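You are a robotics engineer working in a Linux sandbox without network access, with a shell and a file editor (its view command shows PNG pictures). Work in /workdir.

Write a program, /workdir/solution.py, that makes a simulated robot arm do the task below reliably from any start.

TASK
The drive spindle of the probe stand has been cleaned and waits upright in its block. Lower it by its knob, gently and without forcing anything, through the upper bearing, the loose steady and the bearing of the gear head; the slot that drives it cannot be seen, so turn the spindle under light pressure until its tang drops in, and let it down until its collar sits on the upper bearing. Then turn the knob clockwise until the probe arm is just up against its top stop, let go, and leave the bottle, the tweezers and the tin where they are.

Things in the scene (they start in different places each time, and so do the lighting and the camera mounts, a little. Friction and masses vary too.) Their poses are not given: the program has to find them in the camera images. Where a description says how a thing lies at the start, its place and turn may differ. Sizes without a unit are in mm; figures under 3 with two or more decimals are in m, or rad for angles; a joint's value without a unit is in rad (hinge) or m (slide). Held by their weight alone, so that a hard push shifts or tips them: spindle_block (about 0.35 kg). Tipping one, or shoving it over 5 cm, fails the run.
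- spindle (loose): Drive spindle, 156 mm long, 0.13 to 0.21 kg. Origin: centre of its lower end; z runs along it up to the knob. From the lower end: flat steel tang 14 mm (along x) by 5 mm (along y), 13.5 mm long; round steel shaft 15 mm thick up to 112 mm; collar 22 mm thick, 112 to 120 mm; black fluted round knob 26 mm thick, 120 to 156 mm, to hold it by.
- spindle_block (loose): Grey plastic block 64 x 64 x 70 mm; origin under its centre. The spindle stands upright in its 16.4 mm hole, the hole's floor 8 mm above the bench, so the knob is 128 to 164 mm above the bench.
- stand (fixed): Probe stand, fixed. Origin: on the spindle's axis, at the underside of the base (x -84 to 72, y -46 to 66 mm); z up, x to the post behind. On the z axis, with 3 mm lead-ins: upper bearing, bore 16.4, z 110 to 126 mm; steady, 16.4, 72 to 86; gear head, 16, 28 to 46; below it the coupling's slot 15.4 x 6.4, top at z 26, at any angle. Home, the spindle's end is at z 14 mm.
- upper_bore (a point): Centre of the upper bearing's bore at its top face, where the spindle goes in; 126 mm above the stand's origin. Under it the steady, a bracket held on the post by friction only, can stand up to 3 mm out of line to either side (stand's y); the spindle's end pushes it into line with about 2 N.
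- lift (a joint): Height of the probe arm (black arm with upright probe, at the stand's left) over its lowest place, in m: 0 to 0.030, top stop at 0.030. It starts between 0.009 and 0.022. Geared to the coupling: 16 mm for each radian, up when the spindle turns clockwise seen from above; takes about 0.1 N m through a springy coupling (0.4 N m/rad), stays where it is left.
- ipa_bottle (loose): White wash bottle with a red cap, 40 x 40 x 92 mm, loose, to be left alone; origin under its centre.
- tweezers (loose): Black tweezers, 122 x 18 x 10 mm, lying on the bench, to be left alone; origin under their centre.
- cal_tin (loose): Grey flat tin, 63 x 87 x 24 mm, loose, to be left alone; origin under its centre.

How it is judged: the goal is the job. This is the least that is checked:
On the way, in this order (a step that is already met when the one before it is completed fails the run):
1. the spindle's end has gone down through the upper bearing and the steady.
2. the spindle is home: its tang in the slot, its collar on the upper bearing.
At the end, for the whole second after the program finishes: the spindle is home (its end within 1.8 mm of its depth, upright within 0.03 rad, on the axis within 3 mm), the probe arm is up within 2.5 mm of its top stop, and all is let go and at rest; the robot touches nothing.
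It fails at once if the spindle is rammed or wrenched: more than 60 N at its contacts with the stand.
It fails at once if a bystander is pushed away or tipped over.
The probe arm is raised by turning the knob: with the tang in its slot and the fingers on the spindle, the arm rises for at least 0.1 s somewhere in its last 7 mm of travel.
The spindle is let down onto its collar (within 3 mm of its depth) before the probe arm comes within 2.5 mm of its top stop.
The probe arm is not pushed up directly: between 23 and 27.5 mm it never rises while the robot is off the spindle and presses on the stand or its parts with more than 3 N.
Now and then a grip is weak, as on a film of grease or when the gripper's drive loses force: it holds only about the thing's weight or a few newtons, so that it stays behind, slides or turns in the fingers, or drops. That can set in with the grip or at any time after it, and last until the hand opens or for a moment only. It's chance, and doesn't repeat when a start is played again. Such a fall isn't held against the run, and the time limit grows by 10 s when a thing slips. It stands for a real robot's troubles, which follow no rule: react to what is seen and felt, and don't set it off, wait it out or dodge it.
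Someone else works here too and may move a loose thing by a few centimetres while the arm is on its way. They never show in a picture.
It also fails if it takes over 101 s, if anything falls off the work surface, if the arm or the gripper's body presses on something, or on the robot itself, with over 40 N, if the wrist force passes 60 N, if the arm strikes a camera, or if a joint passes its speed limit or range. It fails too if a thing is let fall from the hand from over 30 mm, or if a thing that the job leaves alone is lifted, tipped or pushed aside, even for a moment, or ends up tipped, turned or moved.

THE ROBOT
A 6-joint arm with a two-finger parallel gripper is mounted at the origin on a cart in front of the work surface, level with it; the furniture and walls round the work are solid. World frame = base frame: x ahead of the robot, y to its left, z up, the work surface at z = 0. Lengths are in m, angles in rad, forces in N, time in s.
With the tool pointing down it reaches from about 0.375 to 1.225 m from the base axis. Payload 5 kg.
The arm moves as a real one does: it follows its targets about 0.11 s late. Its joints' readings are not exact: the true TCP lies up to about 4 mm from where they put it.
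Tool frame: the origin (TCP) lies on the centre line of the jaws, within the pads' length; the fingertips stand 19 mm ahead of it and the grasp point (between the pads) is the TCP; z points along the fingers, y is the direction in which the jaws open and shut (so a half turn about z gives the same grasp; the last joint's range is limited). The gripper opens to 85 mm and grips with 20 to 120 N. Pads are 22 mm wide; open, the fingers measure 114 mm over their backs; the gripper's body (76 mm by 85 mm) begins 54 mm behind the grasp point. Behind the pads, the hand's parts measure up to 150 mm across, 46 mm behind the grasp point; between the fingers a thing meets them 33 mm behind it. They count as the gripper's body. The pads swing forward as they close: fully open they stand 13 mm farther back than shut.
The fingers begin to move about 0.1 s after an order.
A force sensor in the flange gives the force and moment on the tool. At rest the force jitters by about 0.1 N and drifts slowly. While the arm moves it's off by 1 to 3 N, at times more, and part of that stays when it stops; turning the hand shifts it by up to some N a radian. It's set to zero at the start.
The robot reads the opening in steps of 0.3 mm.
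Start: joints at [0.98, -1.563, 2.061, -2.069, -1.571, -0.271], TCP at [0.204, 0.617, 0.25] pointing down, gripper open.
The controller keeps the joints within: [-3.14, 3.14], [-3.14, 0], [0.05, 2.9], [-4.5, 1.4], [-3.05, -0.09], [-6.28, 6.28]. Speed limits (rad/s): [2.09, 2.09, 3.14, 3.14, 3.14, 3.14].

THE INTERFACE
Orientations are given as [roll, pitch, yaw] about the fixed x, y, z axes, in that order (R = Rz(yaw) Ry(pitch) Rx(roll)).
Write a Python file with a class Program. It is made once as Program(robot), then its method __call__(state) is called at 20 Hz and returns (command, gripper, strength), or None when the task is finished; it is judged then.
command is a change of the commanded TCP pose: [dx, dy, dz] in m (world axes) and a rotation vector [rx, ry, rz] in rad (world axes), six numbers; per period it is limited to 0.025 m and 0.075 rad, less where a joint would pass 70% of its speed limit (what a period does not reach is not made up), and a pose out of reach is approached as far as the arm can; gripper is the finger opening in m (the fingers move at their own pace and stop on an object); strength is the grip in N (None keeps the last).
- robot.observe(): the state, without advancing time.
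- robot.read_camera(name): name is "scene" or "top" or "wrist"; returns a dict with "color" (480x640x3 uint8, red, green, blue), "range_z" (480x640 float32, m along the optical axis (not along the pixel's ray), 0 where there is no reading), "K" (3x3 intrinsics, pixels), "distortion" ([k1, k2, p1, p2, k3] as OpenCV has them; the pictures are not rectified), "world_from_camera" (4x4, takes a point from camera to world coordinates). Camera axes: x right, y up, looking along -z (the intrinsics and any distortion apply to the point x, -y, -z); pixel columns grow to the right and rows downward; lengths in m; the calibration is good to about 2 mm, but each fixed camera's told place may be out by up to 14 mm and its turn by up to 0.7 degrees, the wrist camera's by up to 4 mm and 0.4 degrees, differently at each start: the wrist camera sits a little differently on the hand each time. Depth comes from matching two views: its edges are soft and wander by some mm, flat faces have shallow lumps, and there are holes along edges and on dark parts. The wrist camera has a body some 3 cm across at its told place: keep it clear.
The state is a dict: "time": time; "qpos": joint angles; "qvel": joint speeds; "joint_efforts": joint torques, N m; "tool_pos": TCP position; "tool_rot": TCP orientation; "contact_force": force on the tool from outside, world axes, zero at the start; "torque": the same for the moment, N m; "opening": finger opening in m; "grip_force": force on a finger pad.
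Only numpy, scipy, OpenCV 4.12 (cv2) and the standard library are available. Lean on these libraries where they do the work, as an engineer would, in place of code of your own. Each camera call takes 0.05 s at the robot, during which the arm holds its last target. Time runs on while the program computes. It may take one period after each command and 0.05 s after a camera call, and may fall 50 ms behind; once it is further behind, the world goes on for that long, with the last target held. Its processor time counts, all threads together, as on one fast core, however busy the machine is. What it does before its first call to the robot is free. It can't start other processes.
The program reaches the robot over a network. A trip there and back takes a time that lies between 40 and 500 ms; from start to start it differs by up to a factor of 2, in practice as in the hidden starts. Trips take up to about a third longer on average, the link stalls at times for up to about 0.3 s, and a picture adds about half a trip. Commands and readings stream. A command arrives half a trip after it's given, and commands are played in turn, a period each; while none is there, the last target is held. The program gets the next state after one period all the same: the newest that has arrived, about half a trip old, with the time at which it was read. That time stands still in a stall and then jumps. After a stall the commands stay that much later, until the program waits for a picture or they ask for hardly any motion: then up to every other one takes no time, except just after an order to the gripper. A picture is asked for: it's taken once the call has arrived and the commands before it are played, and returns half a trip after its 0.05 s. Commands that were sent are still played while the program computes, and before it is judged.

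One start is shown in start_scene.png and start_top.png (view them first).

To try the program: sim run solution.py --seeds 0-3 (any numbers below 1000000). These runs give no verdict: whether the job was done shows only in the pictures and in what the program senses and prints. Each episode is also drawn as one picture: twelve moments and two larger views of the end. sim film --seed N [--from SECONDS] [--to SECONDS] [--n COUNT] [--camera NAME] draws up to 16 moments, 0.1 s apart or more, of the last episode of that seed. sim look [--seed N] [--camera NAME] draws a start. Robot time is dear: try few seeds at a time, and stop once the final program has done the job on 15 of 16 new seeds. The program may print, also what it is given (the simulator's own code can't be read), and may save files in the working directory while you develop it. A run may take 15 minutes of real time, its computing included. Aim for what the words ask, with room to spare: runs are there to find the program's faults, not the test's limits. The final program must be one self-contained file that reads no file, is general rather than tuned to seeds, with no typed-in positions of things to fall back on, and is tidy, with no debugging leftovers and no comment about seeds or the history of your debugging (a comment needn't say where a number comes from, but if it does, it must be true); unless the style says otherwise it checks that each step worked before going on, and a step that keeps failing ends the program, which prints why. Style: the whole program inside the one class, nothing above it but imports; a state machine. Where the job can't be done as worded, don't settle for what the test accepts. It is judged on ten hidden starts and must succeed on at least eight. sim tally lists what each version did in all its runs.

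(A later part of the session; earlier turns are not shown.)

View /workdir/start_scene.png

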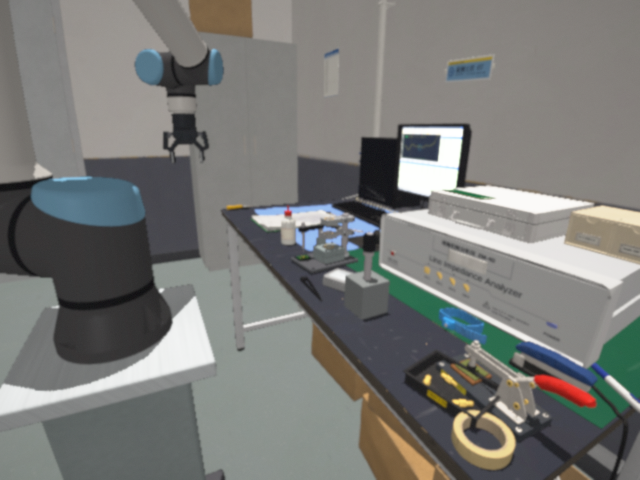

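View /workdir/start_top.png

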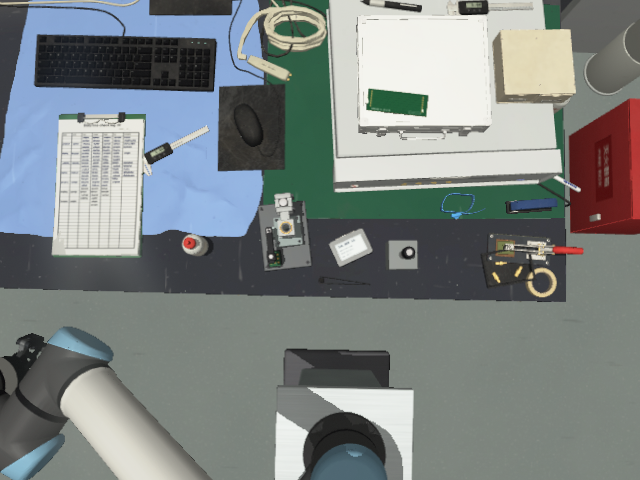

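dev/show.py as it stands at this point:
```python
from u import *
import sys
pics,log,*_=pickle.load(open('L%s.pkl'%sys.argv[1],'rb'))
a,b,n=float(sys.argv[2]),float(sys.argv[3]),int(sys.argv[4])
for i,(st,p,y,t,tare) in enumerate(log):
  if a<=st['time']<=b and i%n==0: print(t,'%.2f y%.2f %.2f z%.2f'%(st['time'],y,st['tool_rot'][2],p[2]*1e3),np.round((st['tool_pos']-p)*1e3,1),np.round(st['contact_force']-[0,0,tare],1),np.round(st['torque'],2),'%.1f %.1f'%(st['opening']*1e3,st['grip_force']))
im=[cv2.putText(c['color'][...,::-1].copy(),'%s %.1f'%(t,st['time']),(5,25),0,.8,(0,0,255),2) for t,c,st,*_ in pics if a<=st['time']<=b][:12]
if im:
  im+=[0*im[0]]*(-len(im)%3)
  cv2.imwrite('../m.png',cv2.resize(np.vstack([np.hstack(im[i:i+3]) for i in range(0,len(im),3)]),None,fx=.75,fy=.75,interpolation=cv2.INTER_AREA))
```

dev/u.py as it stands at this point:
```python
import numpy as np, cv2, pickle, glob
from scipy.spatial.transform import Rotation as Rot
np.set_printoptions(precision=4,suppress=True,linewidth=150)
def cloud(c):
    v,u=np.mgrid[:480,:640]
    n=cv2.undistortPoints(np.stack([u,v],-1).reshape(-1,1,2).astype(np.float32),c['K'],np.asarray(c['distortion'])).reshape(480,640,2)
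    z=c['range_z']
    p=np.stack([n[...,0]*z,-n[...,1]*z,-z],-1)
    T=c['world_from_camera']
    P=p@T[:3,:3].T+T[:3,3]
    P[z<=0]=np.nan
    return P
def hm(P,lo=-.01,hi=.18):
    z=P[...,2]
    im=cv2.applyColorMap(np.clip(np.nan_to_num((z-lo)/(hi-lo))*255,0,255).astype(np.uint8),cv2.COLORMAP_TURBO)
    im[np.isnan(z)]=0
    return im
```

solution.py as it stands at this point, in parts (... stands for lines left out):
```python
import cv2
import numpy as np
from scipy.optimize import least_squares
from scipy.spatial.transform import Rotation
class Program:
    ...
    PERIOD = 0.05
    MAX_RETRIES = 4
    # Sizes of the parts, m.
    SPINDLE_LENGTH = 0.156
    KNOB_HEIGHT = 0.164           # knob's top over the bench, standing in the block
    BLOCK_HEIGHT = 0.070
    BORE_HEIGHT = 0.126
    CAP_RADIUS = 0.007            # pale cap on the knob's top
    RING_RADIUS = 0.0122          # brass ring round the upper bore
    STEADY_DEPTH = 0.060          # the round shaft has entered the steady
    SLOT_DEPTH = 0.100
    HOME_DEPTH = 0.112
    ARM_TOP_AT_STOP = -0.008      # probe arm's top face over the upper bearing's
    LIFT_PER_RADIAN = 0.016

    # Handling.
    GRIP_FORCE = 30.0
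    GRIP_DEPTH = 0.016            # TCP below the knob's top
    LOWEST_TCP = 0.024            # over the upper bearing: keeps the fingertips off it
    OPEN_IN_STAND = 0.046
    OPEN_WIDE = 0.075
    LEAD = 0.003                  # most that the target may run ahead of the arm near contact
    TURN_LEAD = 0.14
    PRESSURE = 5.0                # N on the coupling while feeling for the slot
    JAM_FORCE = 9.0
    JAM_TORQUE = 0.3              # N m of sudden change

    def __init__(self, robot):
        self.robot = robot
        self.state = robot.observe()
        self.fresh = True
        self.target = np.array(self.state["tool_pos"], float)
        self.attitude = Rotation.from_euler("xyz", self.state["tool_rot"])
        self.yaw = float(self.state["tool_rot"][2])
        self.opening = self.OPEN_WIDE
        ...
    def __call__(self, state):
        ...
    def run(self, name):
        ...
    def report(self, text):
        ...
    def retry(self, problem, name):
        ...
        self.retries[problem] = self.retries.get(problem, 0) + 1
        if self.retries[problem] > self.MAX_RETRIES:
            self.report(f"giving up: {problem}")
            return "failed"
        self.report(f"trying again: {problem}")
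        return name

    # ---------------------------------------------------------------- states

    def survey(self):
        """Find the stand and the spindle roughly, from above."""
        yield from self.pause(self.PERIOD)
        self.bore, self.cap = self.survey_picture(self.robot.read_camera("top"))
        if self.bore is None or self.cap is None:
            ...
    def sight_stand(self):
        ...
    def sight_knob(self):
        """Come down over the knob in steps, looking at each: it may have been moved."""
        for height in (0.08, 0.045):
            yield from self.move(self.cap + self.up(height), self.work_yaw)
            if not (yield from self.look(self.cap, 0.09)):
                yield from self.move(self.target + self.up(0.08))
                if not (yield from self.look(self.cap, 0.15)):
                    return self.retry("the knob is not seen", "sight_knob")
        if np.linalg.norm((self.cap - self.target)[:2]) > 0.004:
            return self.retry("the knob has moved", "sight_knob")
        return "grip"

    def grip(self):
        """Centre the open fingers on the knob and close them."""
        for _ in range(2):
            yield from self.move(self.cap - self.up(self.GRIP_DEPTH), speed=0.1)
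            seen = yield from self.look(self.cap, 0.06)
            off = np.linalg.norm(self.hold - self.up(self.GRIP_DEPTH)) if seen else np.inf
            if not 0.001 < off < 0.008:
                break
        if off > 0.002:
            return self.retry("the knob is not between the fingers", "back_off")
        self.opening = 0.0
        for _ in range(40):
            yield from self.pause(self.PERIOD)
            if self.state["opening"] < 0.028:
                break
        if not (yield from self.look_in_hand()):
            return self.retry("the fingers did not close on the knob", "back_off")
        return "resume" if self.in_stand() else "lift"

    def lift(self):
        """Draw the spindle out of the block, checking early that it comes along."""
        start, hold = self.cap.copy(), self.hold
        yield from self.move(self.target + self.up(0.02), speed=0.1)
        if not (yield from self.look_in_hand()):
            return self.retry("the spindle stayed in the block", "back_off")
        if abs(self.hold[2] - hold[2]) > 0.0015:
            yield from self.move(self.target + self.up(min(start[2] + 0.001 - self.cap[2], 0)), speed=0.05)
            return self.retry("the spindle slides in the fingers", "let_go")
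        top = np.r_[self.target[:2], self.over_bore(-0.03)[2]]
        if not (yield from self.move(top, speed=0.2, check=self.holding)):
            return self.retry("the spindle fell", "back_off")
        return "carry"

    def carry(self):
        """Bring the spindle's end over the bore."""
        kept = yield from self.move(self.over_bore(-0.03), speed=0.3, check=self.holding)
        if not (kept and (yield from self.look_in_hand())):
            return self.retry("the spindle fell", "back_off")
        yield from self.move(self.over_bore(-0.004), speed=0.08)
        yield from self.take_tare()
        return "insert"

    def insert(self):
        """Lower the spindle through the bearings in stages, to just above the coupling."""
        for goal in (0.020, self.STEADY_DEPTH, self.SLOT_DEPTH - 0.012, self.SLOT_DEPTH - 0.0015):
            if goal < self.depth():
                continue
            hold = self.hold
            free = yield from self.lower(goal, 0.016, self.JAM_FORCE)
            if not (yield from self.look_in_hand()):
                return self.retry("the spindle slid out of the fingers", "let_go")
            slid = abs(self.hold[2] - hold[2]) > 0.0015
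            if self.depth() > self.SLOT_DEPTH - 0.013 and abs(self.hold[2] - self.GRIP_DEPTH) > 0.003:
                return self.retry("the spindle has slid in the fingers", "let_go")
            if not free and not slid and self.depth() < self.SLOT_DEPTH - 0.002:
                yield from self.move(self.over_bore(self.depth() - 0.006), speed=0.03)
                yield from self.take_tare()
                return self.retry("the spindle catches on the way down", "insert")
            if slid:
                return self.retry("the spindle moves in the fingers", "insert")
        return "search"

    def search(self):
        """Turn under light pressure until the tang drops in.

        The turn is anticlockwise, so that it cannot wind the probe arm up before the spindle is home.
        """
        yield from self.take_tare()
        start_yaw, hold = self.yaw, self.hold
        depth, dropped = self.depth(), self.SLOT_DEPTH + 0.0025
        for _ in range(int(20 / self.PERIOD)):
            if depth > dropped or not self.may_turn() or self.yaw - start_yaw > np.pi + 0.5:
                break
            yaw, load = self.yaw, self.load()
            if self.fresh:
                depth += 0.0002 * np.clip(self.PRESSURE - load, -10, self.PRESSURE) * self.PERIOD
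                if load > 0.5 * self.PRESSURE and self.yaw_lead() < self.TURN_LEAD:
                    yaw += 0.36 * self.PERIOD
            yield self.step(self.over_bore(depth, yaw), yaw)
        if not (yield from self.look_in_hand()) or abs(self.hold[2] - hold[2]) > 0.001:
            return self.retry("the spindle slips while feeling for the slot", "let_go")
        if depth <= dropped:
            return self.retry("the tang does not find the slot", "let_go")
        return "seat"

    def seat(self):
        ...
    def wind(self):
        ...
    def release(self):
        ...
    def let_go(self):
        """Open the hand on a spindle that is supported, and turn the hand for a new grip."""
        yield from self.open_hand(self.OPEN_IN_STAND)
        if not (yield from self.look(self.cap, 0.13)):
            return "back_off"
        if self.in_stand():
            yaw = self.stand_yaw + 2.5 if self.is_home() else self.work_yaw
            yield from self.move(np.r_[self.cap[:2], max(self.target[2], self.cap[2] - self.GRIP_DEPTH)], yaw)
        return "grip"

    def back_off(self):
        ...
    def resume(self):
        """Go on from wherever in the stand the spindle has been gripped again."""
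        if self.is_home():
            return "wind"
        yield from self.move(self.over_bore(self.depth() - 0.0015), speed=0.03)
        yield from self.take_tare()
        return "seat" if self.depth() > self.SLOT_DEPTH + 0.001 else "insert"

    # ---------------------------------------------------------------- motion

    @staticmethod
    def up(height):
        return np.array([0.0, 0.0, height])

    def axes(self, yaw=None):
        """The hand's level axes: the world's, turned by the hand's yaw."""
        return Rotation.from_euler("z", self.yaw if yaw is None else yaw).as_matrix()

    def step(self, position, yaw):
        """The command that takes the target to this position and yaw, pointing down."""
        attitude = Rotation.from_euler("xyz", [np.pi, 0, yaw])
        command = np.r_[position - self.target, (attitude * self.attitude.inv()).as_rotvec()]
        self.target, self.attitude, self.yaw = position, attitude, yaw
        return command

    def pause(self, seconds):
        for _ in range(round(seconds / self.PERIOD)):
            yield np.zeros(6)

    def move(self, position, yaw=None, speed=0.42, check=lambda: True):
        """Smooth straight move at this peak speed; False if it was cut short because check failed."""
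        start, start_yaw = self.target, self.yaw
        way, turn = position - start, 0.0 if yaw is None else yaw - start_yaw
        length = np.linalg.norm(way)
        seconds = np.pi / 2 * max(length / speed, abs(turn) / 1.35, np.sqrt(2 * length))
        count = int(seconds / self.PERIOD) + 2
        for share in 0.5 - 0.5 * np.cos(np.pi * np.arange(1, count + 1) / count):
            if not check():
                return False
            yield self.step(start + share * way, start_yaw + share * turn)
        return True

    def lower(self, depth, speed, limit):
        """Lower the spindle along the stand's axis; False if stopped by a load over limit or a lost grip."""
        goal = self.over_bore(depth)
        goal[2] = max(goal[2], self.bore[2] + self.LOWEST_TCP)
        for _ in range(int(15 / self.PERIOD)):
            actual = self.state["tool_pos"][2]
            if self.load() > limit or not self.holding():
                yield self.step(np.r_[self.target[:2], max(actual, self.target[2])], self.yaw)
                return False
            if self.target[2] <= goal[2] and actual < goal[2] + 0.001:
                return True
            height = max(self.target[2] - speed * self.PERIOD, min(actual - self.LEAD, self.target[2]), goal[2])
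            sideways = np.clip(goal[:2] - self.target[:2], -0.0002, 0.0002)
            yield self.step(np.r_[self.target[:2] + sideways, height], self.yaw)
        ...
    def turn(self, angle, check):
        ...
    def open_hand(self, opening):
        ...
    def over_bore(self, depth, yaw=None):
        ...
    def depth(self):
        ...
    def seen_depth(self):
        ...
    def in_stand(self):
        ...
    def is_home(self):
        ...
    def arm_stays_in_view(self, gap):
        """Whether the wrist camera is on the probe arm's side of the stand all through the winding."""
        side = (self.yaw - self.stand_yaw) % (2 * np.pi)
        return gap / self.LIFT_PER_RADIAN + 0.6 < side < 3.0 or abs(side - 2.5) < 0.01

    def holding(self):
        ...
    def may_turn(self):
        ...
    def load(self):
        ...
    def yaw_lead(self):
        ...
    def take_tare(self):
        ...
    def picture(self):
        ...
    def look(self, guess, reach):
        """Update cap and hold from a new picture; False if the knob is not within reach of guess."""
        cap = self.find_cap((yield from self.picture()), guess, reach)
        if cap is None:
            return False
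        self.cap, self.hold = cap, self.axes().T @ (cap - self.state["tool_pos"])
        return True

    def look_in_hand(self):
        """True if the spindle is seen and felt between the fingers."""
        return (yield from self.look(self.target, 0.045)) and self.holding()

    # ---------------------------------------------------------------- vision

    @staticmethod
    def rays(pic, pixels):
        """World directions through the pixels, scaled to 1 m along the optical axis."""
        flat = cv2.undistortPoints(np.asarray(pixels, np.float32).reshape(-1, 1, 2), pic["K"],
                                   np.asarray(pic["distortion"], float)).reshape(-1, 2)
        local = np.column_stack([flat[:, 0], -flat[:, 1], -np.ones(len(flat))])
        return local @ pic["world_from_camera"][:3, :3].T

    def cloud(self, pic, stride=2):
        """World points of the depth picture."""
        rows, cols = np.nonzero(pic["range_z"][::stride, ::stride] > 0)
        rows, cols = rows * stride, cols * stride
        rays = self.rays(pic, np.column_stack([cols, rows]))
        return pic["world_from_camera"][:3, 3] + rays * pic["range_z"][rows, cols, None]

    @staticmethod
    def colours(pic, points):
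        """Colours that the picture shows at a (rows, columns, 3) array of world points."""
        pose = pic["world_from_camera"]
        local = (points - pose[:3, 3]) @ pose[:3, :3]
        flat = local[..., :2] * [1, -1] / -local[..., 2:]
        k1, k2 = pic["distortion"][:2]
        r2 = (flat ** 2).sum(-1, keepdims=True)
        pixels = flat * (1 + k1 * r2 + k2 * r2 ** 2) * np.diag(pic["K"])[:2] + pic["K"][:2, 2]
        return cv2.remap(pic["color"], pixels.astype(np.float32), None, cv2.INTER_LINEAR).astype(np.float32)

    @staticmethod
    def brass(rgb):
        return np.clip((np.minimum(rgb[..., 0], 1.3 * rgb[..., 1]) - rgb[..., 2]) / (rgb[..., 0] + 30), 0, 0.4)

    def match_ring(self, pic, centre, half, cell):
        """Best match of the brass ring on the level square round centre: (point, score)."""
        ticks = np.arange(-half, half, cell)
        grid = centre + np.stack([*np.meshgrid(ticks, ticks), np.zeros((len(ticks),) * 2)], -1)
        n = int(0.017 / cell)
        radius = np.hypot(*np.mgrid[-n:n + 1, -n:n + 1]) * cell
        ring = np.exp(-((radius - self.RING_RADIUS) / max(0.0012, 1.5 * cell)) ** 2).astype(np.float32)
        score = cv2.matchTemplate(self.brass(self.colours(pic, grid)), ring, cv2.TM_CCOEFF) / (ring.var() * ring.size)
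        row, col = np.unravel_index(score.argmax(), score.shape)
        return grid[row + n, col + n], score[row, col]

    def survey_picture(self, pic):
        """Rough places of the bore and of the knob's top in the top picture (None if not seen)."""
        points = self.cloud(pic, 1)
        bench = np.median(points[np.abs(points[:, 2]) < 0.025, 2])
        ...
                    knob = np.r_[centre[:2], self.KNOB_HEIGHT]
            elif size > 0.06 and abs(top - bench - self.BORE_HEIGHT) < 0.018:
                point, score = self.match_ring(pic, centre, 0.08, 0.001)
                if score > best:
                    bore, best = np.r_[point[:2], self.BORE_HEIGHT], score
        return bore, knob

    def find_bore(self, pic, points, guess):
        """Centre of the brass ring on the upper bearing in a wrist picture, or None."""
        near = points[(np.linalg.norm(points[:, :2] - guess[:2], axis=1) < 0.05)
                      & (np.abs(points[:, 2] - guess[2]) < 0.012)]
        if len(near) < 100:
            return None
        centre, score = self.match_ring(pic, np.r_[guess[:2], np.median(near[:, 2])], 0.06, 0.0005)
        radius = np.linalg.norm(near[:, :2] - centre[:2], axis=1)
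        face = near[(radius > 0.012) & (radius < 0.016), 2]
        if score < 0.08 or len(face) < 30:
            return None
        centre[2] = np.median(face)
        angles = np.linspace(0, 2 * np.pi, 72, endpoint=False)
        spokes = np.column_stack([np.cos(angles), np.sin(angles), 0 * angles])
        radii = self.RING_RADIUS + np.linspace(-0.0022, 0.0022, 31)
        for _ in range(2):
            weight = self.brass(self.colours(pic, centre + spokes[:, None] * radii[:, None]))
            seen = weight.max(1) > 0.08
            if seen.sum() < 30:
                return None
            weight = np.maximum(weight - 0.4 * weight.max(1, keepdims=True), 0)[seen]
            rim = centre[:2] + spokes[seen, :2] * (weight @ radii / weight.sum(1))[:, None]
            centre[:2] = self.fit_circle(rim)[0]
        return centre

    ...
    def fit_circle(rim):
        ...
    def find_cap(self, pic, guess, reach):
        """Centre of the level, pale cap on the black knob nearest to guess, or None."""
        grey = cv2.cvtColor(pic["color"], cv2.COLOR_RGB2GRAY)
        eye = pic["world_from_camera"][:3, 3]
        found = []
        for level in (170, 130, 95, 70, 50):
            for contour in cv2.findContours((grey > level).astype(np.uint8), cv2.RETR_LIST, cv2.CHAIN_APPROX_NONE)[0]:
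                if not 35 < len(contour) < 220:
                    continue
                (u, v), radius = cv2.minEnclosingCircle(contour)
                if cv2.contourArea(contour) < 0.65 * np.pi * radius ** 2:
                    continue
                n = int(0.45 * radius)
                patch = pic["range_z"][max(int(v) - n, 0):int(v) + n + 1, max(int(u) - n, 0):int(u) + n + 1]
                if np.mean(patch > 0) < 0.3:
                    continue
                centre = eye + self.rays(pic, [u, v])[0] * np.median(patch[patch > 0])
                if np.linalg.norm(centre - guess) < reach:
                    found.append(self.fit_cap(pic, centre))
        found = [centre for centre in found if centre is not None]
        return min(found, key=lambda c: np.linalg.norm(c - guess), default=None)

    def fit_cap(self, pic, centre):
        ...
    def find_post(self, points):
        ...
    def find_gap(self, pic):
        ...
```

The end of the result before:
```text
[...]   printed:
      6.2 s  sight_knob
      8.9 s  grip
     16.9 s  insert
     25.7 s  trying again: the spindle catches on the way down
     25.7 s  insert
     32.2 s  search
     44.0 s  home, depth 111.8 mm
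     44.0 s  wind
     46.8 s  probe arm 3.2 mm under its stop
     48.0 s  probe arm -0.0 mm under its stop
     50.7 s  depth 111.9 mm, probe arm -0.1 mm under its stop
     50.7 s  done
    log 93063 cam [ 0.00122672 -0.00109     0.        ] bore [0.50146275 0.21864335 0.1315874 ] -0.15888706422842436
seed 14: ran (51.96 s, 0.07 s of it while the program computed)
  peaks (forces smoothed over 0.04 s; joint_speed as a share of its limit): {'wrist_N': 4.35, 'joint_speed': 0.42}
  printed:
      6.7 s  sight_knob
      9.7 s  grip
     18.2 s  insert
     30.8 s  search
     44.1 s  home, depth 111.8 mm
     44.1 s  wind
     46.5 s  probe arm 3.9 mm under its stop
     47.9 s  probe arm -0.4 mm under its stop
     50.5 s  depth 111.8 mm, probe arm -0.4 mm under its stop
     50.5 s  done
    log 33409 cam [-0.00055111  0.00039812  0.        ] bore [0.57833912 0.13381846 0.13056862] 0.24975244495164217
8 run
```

```bash
cd /workdir/dev; python3 show.py 93063 23.5 28.5 2; echo; python3 show.py 17471 23.8 28 2;  python3 -c "
from u import *
for f in glob.glob('L*.pkl'):
  pics,log,*_=pickle.load(open(f,'rb'))
  g=[s['grip_force'] for s,p,y,t,_ in log if t in('lift','carry','insert','search','seat','wind')]
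  ins=np.array([s['contact_force'][2]-ta for s,p,y,t,ta in log if t=='insert'])
  print(f,min(g),max(g),ins.max(),[ (round(p[0],3),round(p[1],3)) for t,c,st,p,y in pics if t in('sight_knob','grip')][:3])
"
```

```text
insert 23.52 y0.71 0.71 z217.86 [-0.1  0.   2.7] [1.3 2.8 0.5] [ 0.28 -0.08 -0.02] 25.0 30.2
insert 23.62 y0.71 0.71 z217.18 [-0.1  0.   2.2] [1.5 2.7 0.2] [ 0.29 -0.09 -0.02] 25.0 30.2
insert 23.71 y0.71 0.71 z215.99 [-0.1  0.   2.5] [1.9 2.4 0. ] [ 0.29 -0.14 -0.02] 25.0 30.2
insert 23.71 y0.71 0.71 z215.49 [-0.1  0.   3. ] [1.9 2.4 0. ] [ 0.29 -0.14 -0.02] 25.0 30.2
insert 23.93 y0.71 0.71 z215.49 [-0.1  0.   1.3] [ 0.9  2.3 -0. ] [ 0.29 -0.14 -0.02] 25.0 30.2
insert 24.01 y0.71 0.71 z213.89 [-0.1  0.   2.5] [1.5 2.6 0.2] [ 0.34 -0.11 -0.02] 25.0 30.3
insert 24.12 y0.71 0.71 z213.16 [-0.   0.1  2.8] [0.3 3.3 2.1] [ 0.47  0.11 -0.03] 25.0 30.5
insert 24.23 y0.71 0.71 z212.64 [0.2 0.1 2.8] [-0.5  4.   9.6] [ 0.66  0.49 -0.03] 25.0 31.3
insert 24.32 y0.71 0.71 z215.43 [ 0.7  0.2 -0.6] [-1.2  4.5 16.9] [ 0.81  0.96 -0.02] 25.0 32.0
insert 24.43 y0.71 0.71 z215.43 [-0.1  0.1 -2.3] [ 0.7  3.1 -0.5] [ 0.59  0.18 -0.02] 25.0 30.3
insert 24.52 y0.71 0.71 z215.43 [-0.3  0.1 -1.7] [ 0.8  3.4 -0.9] [ 0.63  0.12 -0.02] 25.0 30.2
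insert 24.88 y0.71 0.71 z215.66 [-0.2  0.1 -0.4] [ 1.6  3.6 -1.3] [ 0.58  0.05 -0.02] 25.0 30.3
insert 24.98 y0.71 0.71 z217.28 [-0.2  0.1 -2. ] [ 1.3  3.6 -1.3] [ 0.56  0.05 -0.02] 25.0 30.3
insert 25.07 y0.71 0.71 z219.58 [-0.2  0.1 -4.2] [ 1.   4.2 -1.1] [ 0.55  0.04 -0.02] 25.0 30.3
insert 25.18 y0.71 0.71 z221.20 [-0.1 -0.  -4.6] [ 1.5  2.3 -0.8] [ 0.15 -0.11 -0.02] 25.0 30.2
insert 25.27 y0.71 0.71 z221.43 [-0.1  0.  -2.9] [ 1.5  2.9 -1.3] [ 0.13 -0.1  -0.02] 25.0 30.2
insert 25.38 y0.71 0.71 z221.43 [-0.1  0.  -1. ] [ 1.1  2.7 -1.2] [ 0.12 -0.08 -0.03] 25.0 30.2
insert 25.48 y0.71 0.71 z221.43 [-0.   0.  -0.3] [ 1.9  2.5 -0.7] [ 0.12 -0.09 -0.02] 25.0 30.2
insert 25.57 y0.71 0.71 z221.43 [-0.1  0.  -0.1] [ 1.9  2.1 -1.6] [ 0.13 -0.12 -0.02] 25.0 30.2
insert 25.67 y0.71 0.71 z221.43 [-0.1  0.  -0.1] [ 1.6  2.8 -1.3] [ 0.12 -0.12 -0.02] 25.0 30.2
insert 25.77 y0.71 0.71 z220.63 [-0.1  0.   0.7] [ 1.6  2.4 -0.2] [ 0.13 -0.12 -0.02] 25.0 30.2
insert 25.88 y0.71 0.71 z219.03 [-0.1  0.   2.3] [ 1.8  2.3 -0.1] [ 0.12 -0.12 -0.02] 25.0 30.2
insert 25.98 y0.71 0.71 z218.22 [-0.1  0.   2.6] [1.4 2.5 0.2] [ 0.12 -0.09 -0.02] 25.0 30.2
insert 26.07 y0.71 0.71 z217.21 [-0.1  0.   2.4] [1.2 2.1 0.5] [ 0.13 -0.09 -0.02] 25.0 30.2
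insert 26.18 y0.71 0.71 z215.90 [-0.1  0.   2.4] [1.4 2.4 0.3] [ 0.15 -0.11 -0.02] 25.0 30.2
insert 26.27 y0.71 0.71 z214.95 [-0.1  0.   2.6] [1.7 2.3 0.5] [ 0.13 -0.1  -0.02] 25.0 30.2
insert 26.38 y0.71 0.71 z213.90 [-0.1  0.   2.4] [1.  2.9 1.4] [ 0.15 -0.08 -0.02] 25.0 30.2
insert 26.48 y0.71 0.71 z212.71 [0.1 0.1 2.7] [0.6 3.6 6.8] [ 0.53  0.29 -0.03] 25.0 30.8
insert 26.57 y0.71 0.71 z212.07 [-0.1  0.1  2.2] [0.4 4.2 1.1] [ 0.65  0.24 -0.02] 25.0 30.4
insert 26.68 y0.71 0.71 z211.89 [-0.1  0.1  1.2] [0.6 3.4 1.2] [ 0.67  0.22 -0.02] 25.0 30.4
insert 26.77 y0.71 0.71 z211.89 [-0.2  0.1  0.3] [0.5 4.1 1.3] [ 0.67  0.21 -0.03] 25.0 30.4
insert 26.88 y0.71 0.71 z211.89 [-0.2  0.1 -0.1] [0.4 3.9 1.5] [ 0.68  0.21 -0.03] 25.0 30.4
insert 26.89 y0.71 0.71 z211.89 [-0.2  0.1 -0.1] [0.3 3.9 1.5] [ 0.68  0.22 -0.03] 25.0 30.4
insert 27.33 y0.71 0.71 z211.09 [-0.2  0.1  0.7] [0.4 3.9 1.8] [ 0.68  0.23 -0.03] 25.0 30.4
insert 27.46 y0.71 0.71 z209.49 [-0.2  0.1  2.3] [0.6 4.3 1.6] [ 0.69  0.25 -0.03] 25.0 30.4
insert 27.55 y0.71 0.71 z208.67 [-0.1  0.1  2.6] [0.5 3.7 2. ] [ 0.68  0.28 -0.03] 25.0 30.4
insert 27.65 y0.71 0.71 z207.56 [-0.2  0.1  2.4] [1.  4.  1.5] [ 0.7   0.29 -0.02] 25.0 30.4
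insert 27.75 y0.71 0.71 z206.24 [-0.2  0.1  2.5] [0.7 4.3 1.6] [ 0.69  0.25 -0.02] 25.0 30.4
insert 27.84 y0.71 0.71 z205.38 [-0.1  0.1  2.6] [1.  3.9 1.5] [ 0.72  0.29 -0.02] 25.0 30.4
insert 27.94 y0.71 0.71 z204.44 [-0.2  0.1  2.3] [0.6 4.1 1.1] [ 0.73  0.27 -0.02] 25.0 30.4
insert 28.05 y0.71 0.71 z203.05 [-0.2  0.1  2.5] [0.8 4.3 1.4] [ 0.73  0.26 -0.01] 25.0 30.4
insert 28.13 y0.71 0.71 z202.11 [-0.2  0.1  2.7] [0.4 4.1 1.3] [ 0.75  0.29 -0.01] 25.0 30.4
insert 28.25 y0.71 0.71 z201.03 [-0.2  0.1  2.4] [0.7 4.1 1.6] [ 0.75  0.26 -0.01] 25.0 30.4
insert 28.35 y0.71 0.71 z199.84 [-0.2  0.1  2.5] [0.5 3.5 1.4] [ 0.74  0.23 -0.03] 25.0 30.4
insert 28.46 y0.71 0.71 z198.89 [-0.2  0.1  2.4] [0.4 3.8 1.6] [ 0.76  0.26 -0.02] 25.0 30.4

insert 23.87 y0.56 0.56 z214.81 [ 0.4  0.1 -0.5] [-4.  -1.1 13.1] [0.62 0.81 0.06] 25.0 31.6
insert 23.98 y0.56 0.56 z214.81 [-0.2  0.1 -2.4] [-2.3 -1.5 -0.4] [0.65 0.28 0.07] 25.0 30.4
insert 24.08 y0.56 0.56 z214.81 [-0.3  0.1 -1.2] [-2.5 -1.1 -0.3] [0.67 0.31 0.07] 25.0 30.3
insert 24.38 y0.56 0.56 z215.04 [-0.2  0.1 -0.5] [-2.1 -1.7 -0.6] [0.54 0.21 0.06] 25.0 30.3
insert 24.48 y0.56 0.56 z216.67 [-0.2  0.1 -2.1] [-2.3 -1.5 -1. ] [0.55 0.21 0.06] 25.0 30.3
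insert 24.58 y0.56 0.56 z218.96 [-0.3  0.1 -4. ] [-2.2 -1.3 -1.3] [0.48 0.18 0.06] 25.0 30.3
insert 24.68 y0.56 0.56 z220.59 [-0.2  0.  -4.1] [-2.3 -2.3 -0.3] [0.13 0.11 0.06] 25.0 30.2
insert 24.78 y0.56 0.56 z220.81 [-0.2  0.  -2.4] [-1.9 -2.1 -0.6] [0.14 0.12 0.05] 25.0 30.2
insert 24.88 y0.56 0.56 z220.81 [-0.1  0.  -0.8] [-2.5 -2.2 -0.9] [0.15 0.14 0.05] 25.0 30.2
insert 24.98 y0.56 0.56 z220.81 [-0.1  0.  -0.3] [-2.2 -2.1 -0.6] [0.12 0.11 0.05] 25.0 30.2
insert 25.08 y0.56 0.56 z220.81 [-0.2  0.  -0.2] [-2.4 -2.  -0.8] [0.11 0.06 0.06] 25.0 30.2
insert 25.18 y0.56 0.56 z220.81 [-0.2  0.  -0.2] [-2.5 -2.2 -0.2] [0.1  0.07 0.06] 25.0 30.2
insert 25.28 y0.56 0.56 z220.01 [-0.2  0.   0.6] [-2.3 -2.4  0.1] [0.1  0.06 0.06] 25.0 30.2
insert 25.38 y0.56 0.56 z218.41 [-0.2  0.   2.2] [-2.5 -2.1  0.1] [0.11 0.07 0.05] 25.0 30.2
insert 25.48 y0.56 0.56 z217.53 [-0.1  0.   2.6] [-2.2 -2.1  0.8] [0.14 0.12 0.06] 25.0 30.2
insert 25.57 y0.56 0.56 z216.65 [-0.1  0.   2.3] [-2.5 -2.7  0.5] [0.12 0.1  0.06] 25.0 30.2
insert 25.69 y0.56 0.56 z215.11 [-0.2  0.   2.5] [-1.8 -2.8  1.2] [0.09 0.06 0.06] 25.0 30.2
insert 25.79 y0.56 0.56 z214.24 [-0.1  0.   2.6] [-2.2 -2.7  0.8] [0.13 0.1  0.06] 25.0 30.2
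insert 25.88 y0.56 0.56 z213.39 [-0.1  0.   2.3] [-2.2 -2.7  0.6] [0.13 0.09 0.06] 25.0 30.2
insert 25.98 y0.56 0.56 z212.09 [0.  0.1 2.7] [-2.8 -1.1  6.5] [0.5  0.41 0.05] 25.0 30.8
insert 26.08 y0.56 0.56 z211.36 [-0.2  0.1  2.4] [-2.7 -0.9  0.9] [0.69 0.33 0.05] 25.0 30.3
insert 26.18 y0.56 0.56 z211.35 [-0.2  0.1  1.2] [-2.3 -0.7  1.6] [0.71 0.34 0.06] 25.0 30.3
insert 26.28 y0.56 0.56 z211.35 [-0.2  0.1  0.3] [-2.4 -0.3  1.5] [0.7  0.32 0.05] 25.0 30.4
insert 26.39 y0.56 0.56 z211.35 [-0.2  0.1 -0.2] [-2.6 -0.8  1.9] [0.72 0.33 0.05] 25.0 30.4
insert 26.48 y0.56 0.56 z211.35 [-0.2  0.1 -0.2] [-2.7 -0.2  1.9] [0.72 0.35 0.05] 25.0 30.4
insert 26.79 y0.56 0.56 z210.55 [-0.3  0.1  0.6] [-2.9 -0.7  1.5] [0.72 0.35 0.05] 25.0 30.4
insert 26.89 y0.56 0.56 z208.95 [-0.3  0.1  2.2] [-2.6 -0.6  1.7] [0.73 0.36 0.05] 25.0 30.4
insert 26.98 y0.56 0.56 z207.92 [-0.2  0.1  2.6] [-3.2 -0.3  1.9] [0.75 0.39 0.05] 25.0 30.4
insert 27.08 y0.56 0.56 z206.74 [-0.2  0.1  2.3] [-2.4 -0.9  1.9] [0.75 0.39 0.05] 25.0 30.4
insert 27.19 y0.56 0.56 z205.29 [-0.2  0.1  2.5] [-2.8 -0.6  1.5] [0.75 0.37 0.06] 25.0 30.4
insert 27.29 y0.56 0.56 z204.31 [-0.2  0.1  2.4] [-2.9 -0.9  1.9] [0.77 0.4  0.06] 25.0 30.4
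insert 27.38 y0.56 0.56 z203.10 [-0.2  0.1  2.4] [-2.8 -0.6  2. ] [0.75 0.38 0.06] 25.0 30.4
insert 27.49 y0.56 0.56 z201.85 [-0.2  0.1  2.3] [-2.5 -0.6  2.2] [0.77 0.39 0.05] 25.0 30.4
insert 27.58 y0.56 0.56 z200.69 [-0.2  0.2  2.4] [-2.9 -0.6  1.6] [0.78 0.38 0.06] 25.0 30.4
insert 27.69 y0.56 0.56 z199.52 [-0.2  0.1  2.3] [-2.4 -0.3  1.5] [0.78 0.38 0.06] 25.0 30.4
insert 27.78 y0.56 0.56 z198.28 [-0.2  0.1  2.4] [-3.  -0.5  1.2] [0.78 0.38 0.06] 25.0 30.4
insert 27.88 y0.56 0.56 z197.02 [-0.2  0.1  2.5] [-3.  -0.8  1.2] [0.79 0.38 0.06] 25.0 30.4
insert 27.99 y0.56 0.56 z195.79 [-0.2  0.1  2.4] [-3.1 -1.2  1.5] [0.78 0.37 0.07] 25.0 30.4
L26172.pkl 30.501914620399475 31.115355491638184 0.6745869390755187 [(np.float64(0.437), np.float64(-0.151)), (np.float64(0.442), np.float64(-0.153)), (np.float64(0.442), np.float64(-0.153))]
L17471.pkl 30.171309113502502 31.636977195739746 13.05194036361433 [(np.float64(0.448), np.float64(-0.153)), (np.float64(0.434), np.float64(-0.156)), (np.float64(0.434), np.float64(-0.156))]
L18376.pkl 30.271312594413757 30.8927321434021 1.2127500497971937 [(np.float64(0.444), np.float64(-0.077)), (np.float64(0.46), np.float64(-0.073)), (np.float64(0.46), np.float64(-0.073))]
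L72986.pkl 30.157035291194916 30.74082612991333 0.7226259217635187 [(np.float64(0.409), np.float64(-0.195)), (np.float64(0.421), np.float64(-0.199)), (np.float64(0.422), np.float64(-0.199))]
L50108.pkl 30.593597888946533 31.477394700050354 2.687944658699645 [(np.float64(0.411), np.float64(-0.254)), (np.float64(0.406), np.float64(-0.252)), (np.float64(0.406), np.float64(-0.252))]
L93063.pkl 30.179518461227417 32.03879177570343 16.924037140256353 [(np.float64(0.488), np.float64(-0.042)), (np.float64(0.479), np.float64(-0.05)), (np.float64(0.479), np.float64(-0.05))]
L33409.pkl 30.50270766019821 31.08167052268982 1.806683227916859 [(np.float64(0.452), np.float64(-0.204)), (np.float64(0.453), np.float64(-0.215)), (np.float64(0.453), np.float64(-0.215))]
L41634.pkl 30.209982991218567 30.811840295791626 1.3017909508144345 [(np.float64(0.472), np.float64(-0.231)), (np.float64(0.476), np.float64(-0.234)), (np.float64(0.476), np.float64(-0.234))]
L25422.pkl 30.107645988464355 30.70306420326233 5.583593905750526 [(np.float64(0.489), np.float64(-0.135)), (np.float64(0.491), np.float64(-0.143)), (np.float64(0.492), np.float64(-0.144))]
L61111.pkl 30.09816974401474 30.751487016677856 0.7802840385663043 [(np.float64(0.409), np.float64(-0.174)), (np.float64(0.409), np.float64(-0.161)), (np.float64(0.409), np.float64(-0.161))]
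L34201.pkl 30.011005103588104 30.8989816904068 7.155229741044451 [(np.float64(0.471), np.float64(-0.157)), (np.float64(0.471), np.float64(-0.153)), (np.float64(0.471), np.float64(-0.153))]
L47619.pkl 30.216457843780518 30.863826870918274 5.339047216159135 [(np.float64(0.414), np.float64(-0.163)), (np.float64(0.417), np.float64(-0.158)), (np.float64(0.417), np.float64(-0.158))]
```

```bash
cd /workdir; python3 - <<'E'
s=open('solution.py').read()
def r(a,b):
    global s
    assert s.count(a)==1,a
    s=s.replace(a,b)
def body(start,end,new):
    global s
    i=s.index(start);j=s.index(end,i)
    s=s[:i]+new+s[j:]
r("""    STEADY_DEPTH = 0.060          # the round shaft has entered the steady
""","")
r("""    OPEN_IN_STAND =""","""    CARRY_CLEARANCE = 0.036       # spindle's end over the upper bearing
    WINDING_SIDE = 2.6            # hand's yaw from the stand's that keeps the probe arm in view
    OPEN_IN_STAND =""")
r("""    JAM_FORCE = 9.0
""","""    JAM_FORCE = 10.0
""")
r("""of sudden change
""","""of sudden change
    # Stages of the descent as (depth, speed): slow where the shaft's shoulder meets a lead-in.
    STAGES = ((0.020, 0.010), (0.051, 0.016), (0.059, 0.003), (0.091, 0.016), (0.0985, 0.004))
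""")
r('"the knob is not seen"','"no upright knob is seen"')
r('''            return self.retry("the fingers did not close on the knob", "back_off")
''','''            return self.retry("the fingers did not close on the knob", "back_off")
        if self.state["grip_force"] < 0.5 * self.GRIP_FORCE:
            return self.retry("the grip is weak", "let_go")
''')
r("""        if abs(self.hold[2] - hold[2]) > 0.0015:
            yield""","""        if abs(self.hold[2] - hold[2]) > 0.0015 or self.state["grip_force"] < 0.5 * self.GRIP_FORCE:
            yield""")
r("self.over_bore(-0.03)[2]","self.over_bore(-self.CARRY_CLEARANCE)[2]")
r("self.move(self.over_bore(-0.03),","self.move(self.over_bore(-self.CARRY_CLEARANCE),")
body("        for goal in (0.020","    def search(",'''        for goal, speed in self.STAGES:
            if goal < self.depth():
                continue
            hold = self.hold
            free = yield from self.lower(goal, speed, self.JAM_FORCE)
            if not (yield from self.look_in_hand()):
                return self.retry("the spindle slid out of the fingers", "let_go")
            if abs(self.hold[2] - hold[2]) > 0.0015:
                return self.retry("the spindle moves in the fingers", "insert")
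            if not free and self.depth() < self.SLOT_DEPTH - 0.002:
                yield from self.move(self.over_bore(self.depth() - 0.005), speed=0.03)
                yield from self.take_tare()
                return self.retry("the spindle catches on the way down", "insert")
        if abs(self.hold[2] - self.GRIP_DEPTH) > 0.003:
            return self.retry("the knob is no longer in the middle of the pads", "let_go")
        return "search"

''')
r("self.stand_yaw + 2.5 if","self.stand_yaw + self.WINDING_SIDE if")
r(" < side < 3.0 or abs(side - 2.5) < 0.01"," < side < self.WINDING_SIDE + 0.4")
body("    def look_in_hand(","    # ------------------------------------------------",'''    def look_in_hand(self):
        """Measure anew how the spindle sits in the fingers; False if they have lost it."""
        seen = yield from self.look(self.target, 0.045)
        if self.holding() and not seen:
            self.report("the knob is felt but not seen")
            self.cap = self.state["tool_pos"] + self.axes() @ self.hold
        return self.holding()

''')
body("    def match_ring(","    def find_bore(",'''    @staticmethod
    def level_grid(centre, half, cell):
        """World points on a level square round centre; rows run along x, columns along y."""
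        ticks = np.arange(-half, half, cell)
        return centre + np.stack([*np.meshgrid(ticks, ticks, indexing="ij"), np.zeros((len(ticks),) * 2)], -1)

    def match_ring(self, pic, grid, allowed=1.0):
        """The allowed point of a level grid that looks most like the brass ring's centre, or None."""
        cell = grid[1, 0, 0] - grid[0, 0, 0]
        n = int(0.017 / cell)
        radius = np.hypot(*np.mgrid[-n:n + 1, -n:n + 1]) * cell
        ring = np.exp(-((radius - self.RING_RADIUS) / max(0.0012, cell)) ** 2)
        kernel = (ring - ring.mean()) / (ring.var() * ring.size)
        score = cv2.filter2D(self.brass(self.colours(pic, grid)), -1, kernel) * allowed
        best = np.unravel_index(score.argmax(), score.shape)
        return grid[best].copy() if score[best] > 0.06 else None

    def survey_picture(self, pic):
        """Rough places of the bore and of the knob's top in the top picture (None if not seen)."""
        points = self.cloud(pic, 1)
        bench = np.median(points[np.abs(points[:, 2]) < 0.025, 2])
        cell = 0.002
        grid = self.level_grid(np.array([0.65, 0.0, bench + self.BORE_HEIGHT]), 0.6, cell)
        edges = [np.r_[ticks, ticks[-1] + cell] - cell / 2 for ticks in (grid[:, 0, 0], grid[0, :, 1])]

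        def cover(height, width):
            """How densely surfaces at this height fill a square this wide round each cell; full is about 1."""
            level = points[np.abs(points[:, 2] - bench - height) < 0.012]
            count = np.histogram2d(level[:, 0], level[:, 1], edges)[0]
            pixel = (pic["world_from_camera"][2, 3] - height) / pic["K"][0, 0]
            return cv2.blur(count, (round(width / cell) | 1,) * 2) * (pixel / cell) ** 2

        bore = self.match_ring(pic, grid, cover(self.BORE_HEIGHT, 0.034) > 0.3)
        small = cover(self.KNOB_HEIGHT, 0.07) < 0.25
        knob_like = cover(self.KNOB_HEIGHT, 0.026) * small * (cover(self.BLOCK_HEIGHT, 0.06) > 0.3)
        best = np.unravel_index(knob_like.argmax(), knob_like.shape)
        return (None if bore is None else np.r_[bore[:2], self.BORE_HEIGHT],
                np.r_[grid[best][:2], self.KNOB_HEIGHT] if knob_like[best] > 0.25 else None)

''')
r("""        centre, score = self.match_ring(pic, np.r_[guess[:2], np.median(near[:, 2])], 0.06, 0.0005)
""","""        centre = self.match_ring(pic, self.level_grid(np.r_[guess[:2], np.median(near[:, 2])], 0.06, 0.0005))
        if centre is None:
            return None
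""")
r("if score < 0.08 or len(face) < 30","if len(face) < 30")
r("(170, 130, 95, 70, 50)","(170, 130, 95, 70, 50, 35)")
open('solution.py','w').write(s)
E
cat > dev/e3.py <<'E'
import pickle
class Program:
    def __init__(s, robot):
        c=robot.read_camera('top')
        pickle.dump(c,open('/workdir/dev/top_%d.pkl'%(abs(c['world_from_camera'][0,3])*1e7),'wb'))
    def __call__(s,st): return None
E
sim run dev/e3.py --seeds 100-119 | tail -1; cd dev; cat > a4.py <<'E'
from u import *
import sys,time;sys.path.insert(0,'..')
src=open('../solution.py').read().replace("        return grid[best].copy() if","        self.d=[score[best]]\n        return grid[best].copy() if").replace("        return (None if bore is None","        self.d+=[knob_like[best],cover(self.KNOB_HEIGHT,.07)[best],cover(self.BLOCK_HEIGHT,.06)[best],cover(self.BORE_HEIGHT,.034)[tuple(np.round((bore[:2]-grid[0,0,:2])/cell).astype(int))]]\n        return (None if bore is None")
exec(src)
V=Program.__new__(Program);ims=[]
for f in sorted(glob.glob('top_*')):
    c=pickle.load(open(f,'rb'));t=time.process_time();b,k=V.survey_picture(c);print(b,k,np.array(V.d),'%.2f'%(time.process_time()-t))
    im=c['color'][...,::-1].copy();T=c['world_from_camera']
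    for p in (b,k):
        if p is not None:
            uv=cv2.projectPoints(((p-T[:3,3])@T[:3,:3]*[1,-1,-1])[None],np.zeros(3),np.zeros(3),c['K'],np.asarray(c['distortion']))[0].ravel()
            cv2.circle(im,tuple(int(x) for x in uv),10,(255,0,255),1)
    ims.append(im[130:310,150:550])
cv2.imwrite('../m.png',np.vstack([np.hstack(ims[i:i+4]) for i in range(0,20,4)]))
E
python3 a4.py
```

View /workdir/m.png

```text
20 run
[0.562 0.108 0.126] [ 0.434 -0.204  0.164] [0.249  0.3613 0.0498 0.5733 0.3537] 0.60
[0.498 0.238 0.126] [ 0.474 -0.116  0.164] [0.2332 0.4666 0.0644 0.6096 0.4774] 0.56
[0.546 0.142 0.126] [ 0.41  -0.17   0.164] [0.2657 0.3834 0.0529 0.535  0.433 ] 0.51
[0.52  0.162 0.126] [0.05  0.022 0.164] [0.3119 0.5193 0.1541 0.3482 0.4878] 0.50
[0.514 0.194 0.126] None [0.2651 0.2101 0.029  0.4807 0.3989] 0.54
[0.538 0.074 0.126] [ 0.434 -0.258  0.164] [0.2447 0.3942 0.0544 0.6358 0.4506] 0.51
[0.516 0.162 0.126] [ 0.462 -0.062  0.164] [0.2844 0.3739 0.0516 0.5373 0.4518] 0.54
[0.574 0.1   0.126] [ 0.438 -0.158  0.164] [0.2151 0.4327 0.0597 0.6116 0.4904] 0.53
[0.5   0.108 0.126] [0.05  0.016 0.164] [0.2992 0.4899 0.1419 0.3141 0.5136] 0.55
[0.446 0.136 0.126] [ 0.05  -0.008  0.164] [0.2111 0.5556 0.1559 0.3872 0.5133] 0.53
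[0.478 0.24  0.126] [ 0.442 -0.146  0.164] [0.2406 0.3449 0.0476 0.5845 0.4795] 0.52
[0.534 0.114 0.126] [ 0.406 -0.242  0.164] [0.2833 0.3486 0.0481 0.6594 0.545 ] 0.58
[0.55  0.156 0.126] None [0.2231 0.24   0.0331 0.4336 0.3646] 0.50
[0.57  0.272 0.126] None [0.2289 0.1835 0.0253 0.5166 0.5655] 0.63
[0.57  0.214 0.126] [ 0.434 -0.21   0.164] [0.2495 0.4923 0.0679 0.5647 0.5825] 0.58
[0.51  0.176 0.126] [0.05  0.05  0.164] [0.2408 0.4721 0.1345 0.3431 0.5141] 0.59
[0.486 0.302 0.126] [ 0.492 -0.198  0.164] [0.2517 0.5254 0.0725 0.6691 0.4858] 0.54
[0.508 0.122 0.126] [ 0.404 -0.112  0.164] [0.2888 0.4996 0.0689 0.5379 0.4707] 0.55
[0.486 0.08  0.126] [ 0.43  -0.184  0.164] [0.2713 0.4057 0.056  0.5538 0.3435] 0.52
[0.514 0.112 0.126] [ 0.496 -0.04   0.164] [0.1851 0.3433 0.0474 0.5252 0.4981] 0.52
```

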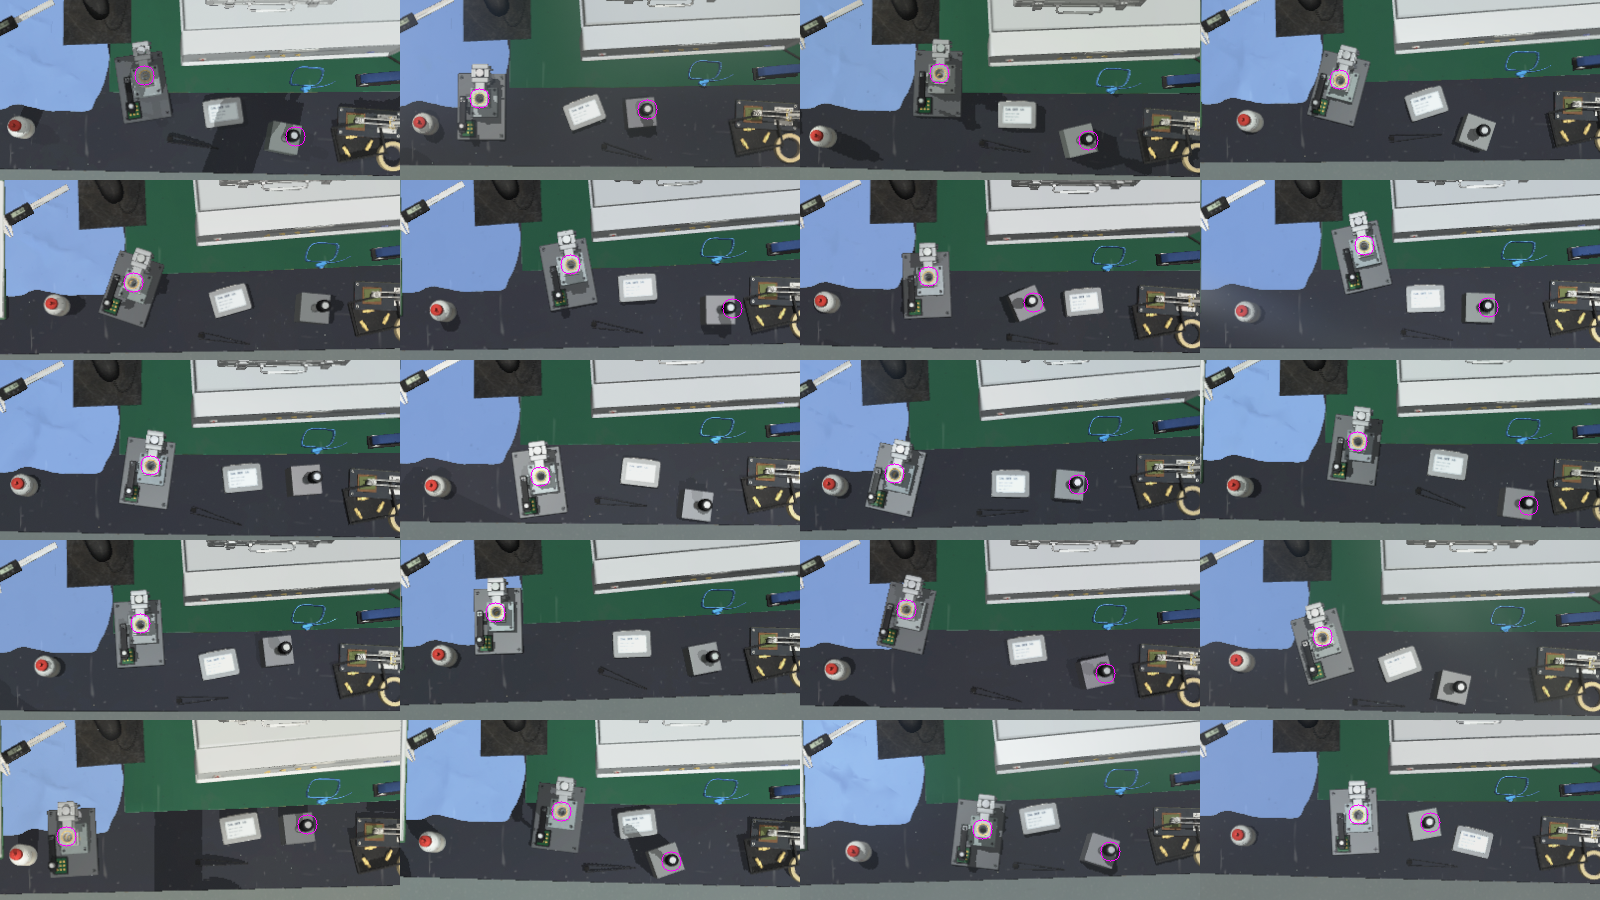

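```bash
cd /workdir; python3 - <<'E'
s=open('solution.py').read()
i=s.index("        def cover(");j=s.index("        best = np.unravel_index(knob_like")
s=s[:i]+'''        def cover(low, high, width):
            """How densely surfaces between two heights fill a square this wide round each cell; full is about 1."""
            level = points[(low < points[:, 2] - bench) & (points[:, 2] - bench < high)]
            count = np.histogram2d(level[:, 0], level[:, 1], edges)[0]
            pixel = (pic["world_from_camera"][2, 3] - low) / pic["K"][0, 0]
            return cv2.blur(count, (round(width / cell) | 1,) * 2) * (pixel / cell) ** 2

        in_reach = np.hypot(grid[..., 0], grid[..., 1]) > 0.33
        bearing_like = cover(self.BORE_HEIGHT - 0.025, self.BORE_HEIGHT + 0.02, 0.034) > 0.25
        bore = self.match_ring(pic, grid, in_reach & bearing_like)
        on_block = cover(self.BLOCK_HEIGHT - 0.015, self.BLOCK_HEIGHT + 0.015, 0.06) > 0.3
        slender = cover(self.BLOCK_HEIGHT + 0.03, np.inf, 0.09) < 0.2
        knob_like = cover(self.KNOB_HEIGHT - 0.028, self.KNOB_HEIGHT + 0.02, 0.026) * (in_reach & on_block & slender)
'''+s[j:]
s=s.replace("knob_like[best] > 0.25","knob_like[best] > 0.2")
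open('solution.py','w').write(s)
a=open('dev/a4.py').read()
i=a.index("self.d+=[");j=a.index("\\n        return (None",i)
a=a[:i]+"self.d+=[knob_like[best],(knob_like*(np.linalg.norm(grid-grid[best],axis=-1)>.05)).max(),cover(.1,9,.09)[best],cover(.055,.085,.06)[best],cover(.101,.146,.034)[tuple(np.round((bore[:2]-grid[0,0,:2])/cell).astype(int))],self.sec(pic,grid,in_reach&bearing_like,bore)]"+a[j:]
a=a.replace("exec(src)","exec(src)\ndef sec(s,pic,grid,m,b):\n    d=s.d;s.match_ring(pic,grid,m&(np.linalg.norm(grid-b,axis=-1)>.02));r=s.d[0];s.d=d;return r\nProgram.sec=sec")
open('dev/a4.py','w').write(a)
E
cd dev; python3 a4.py
```

```text
[0.562 0.108 0.126] [ 0.436 -0.204  0.164] [0.249  0.5378 0.     0.0616 0.6372 0.5772 0.0347] 0.98
[0.498 0.238 0.126] [ 0.476 -0.114  0.164] [0.2332 0.705  0.     0.0959 0.6559 0.8009 0.0383] 0.84
[0.546 0.142 0.126] [ 0.412 -0.172  0.164] [0.2657 0.578  0.     0.0765 0.59   0.6931 0.0365] 0.70
[0.52  0.162 0.126] [ 0.412 -0.134  0.164] [0.3119 0.6885 0.     0.092  0.5914 0.6906 0.1303] 0.76
[0.514 0.194 0.126] [ 0.456 -0.208  0.164] [0.2651 0.4722 0.     0.0651 0.6459 0.7098 0.0474] 0.71
[0.538 0.074 0.126] [ 0.438 -0.258  0.164] [0.2447 0.6082 0.     0.0836 0.6968 0.6942 0.0347] 0.70
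[0.516 0.162 0.126] [ 0.466 -0.06   0.164] [0.2844 0.6195 0.     0.0777 0.588  0.7474 0.1202] 0.66
[0.574 0.1   0.126] [ 0.442 -0.158  0.164] [0.2151 0.6291 0.     0.0763 0.68   0.7199 0.0301] 0.73
[0.5   0.108 0.126] [ 0.478 -0.236  0.164] [0.2992 0.6724 0.     0.0814 0.6654 0.7237 0.042 ] 0.69
[0.446 0.136 0.126] [ 0.386 -0.212  0.164] [0.2111 0.6004 0.     0.0815 0.6895 0.7408 0.0326] 0.66
[0.478 0.24  0.126] [ 0.444 -0.146  0.164] [0.2406 0.5271 0.     0.0735 0.6359 0.675  0.0462] 0.70
[0.534 0.114 0.126] [ 0.408 -0.242  0.164] [0.2833 0.5076 0.     0.0591 0.7311 0.7752 0.0404] 0.66
[0.55  0.156 0.126] [ 0.498 -0.15   0.164] [0.2231 0.6007 0.     0.0827 0.5993 0.6231 0.0531] 0.66
[0.57  0.272 0.126] [ 0.452 -0.186  0.164] [0.2289 0.5224 0.     0.077  0.6411 0.8323 0.1377] 0.70
[0.57  0.214 0.126] [ 0.436 -0.21   0.164] [0.2495 0.7442 0.     0.0936 0.6255 0.8427 0.1255] 0.70
[0.51  0.176 0.126] [ 0.408 -0.114  0.164] [0.2408 0.5    0.     0.056  0.6086 0.7125 0.1211] 0.71
[0.486 0.302 0.126] [ 0.492 -0.198  0.164] [0.2517 0.7027 0.     0.0914 0.7211 0.7377 0.0336] 0.66
[0.508 0.122 0.126] [ 0.406 -0.112  0.164] [0.2888 0.7385 0.     0.0914 0.5766 0.6726 0.1307] 0.67
[0.486 0.08  0.126] [ 0.432 -0.182  0.164] [0.2713 0.6928 0.     0.099  0.6247 0.6263 0.1161] 0.68
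[0.514 0.112 0.126] [ 0.496 -0.04   0.164] [0.1851 0.5479 0.     0.0614 0.5865 0.7257 0.1136] 0.64
```

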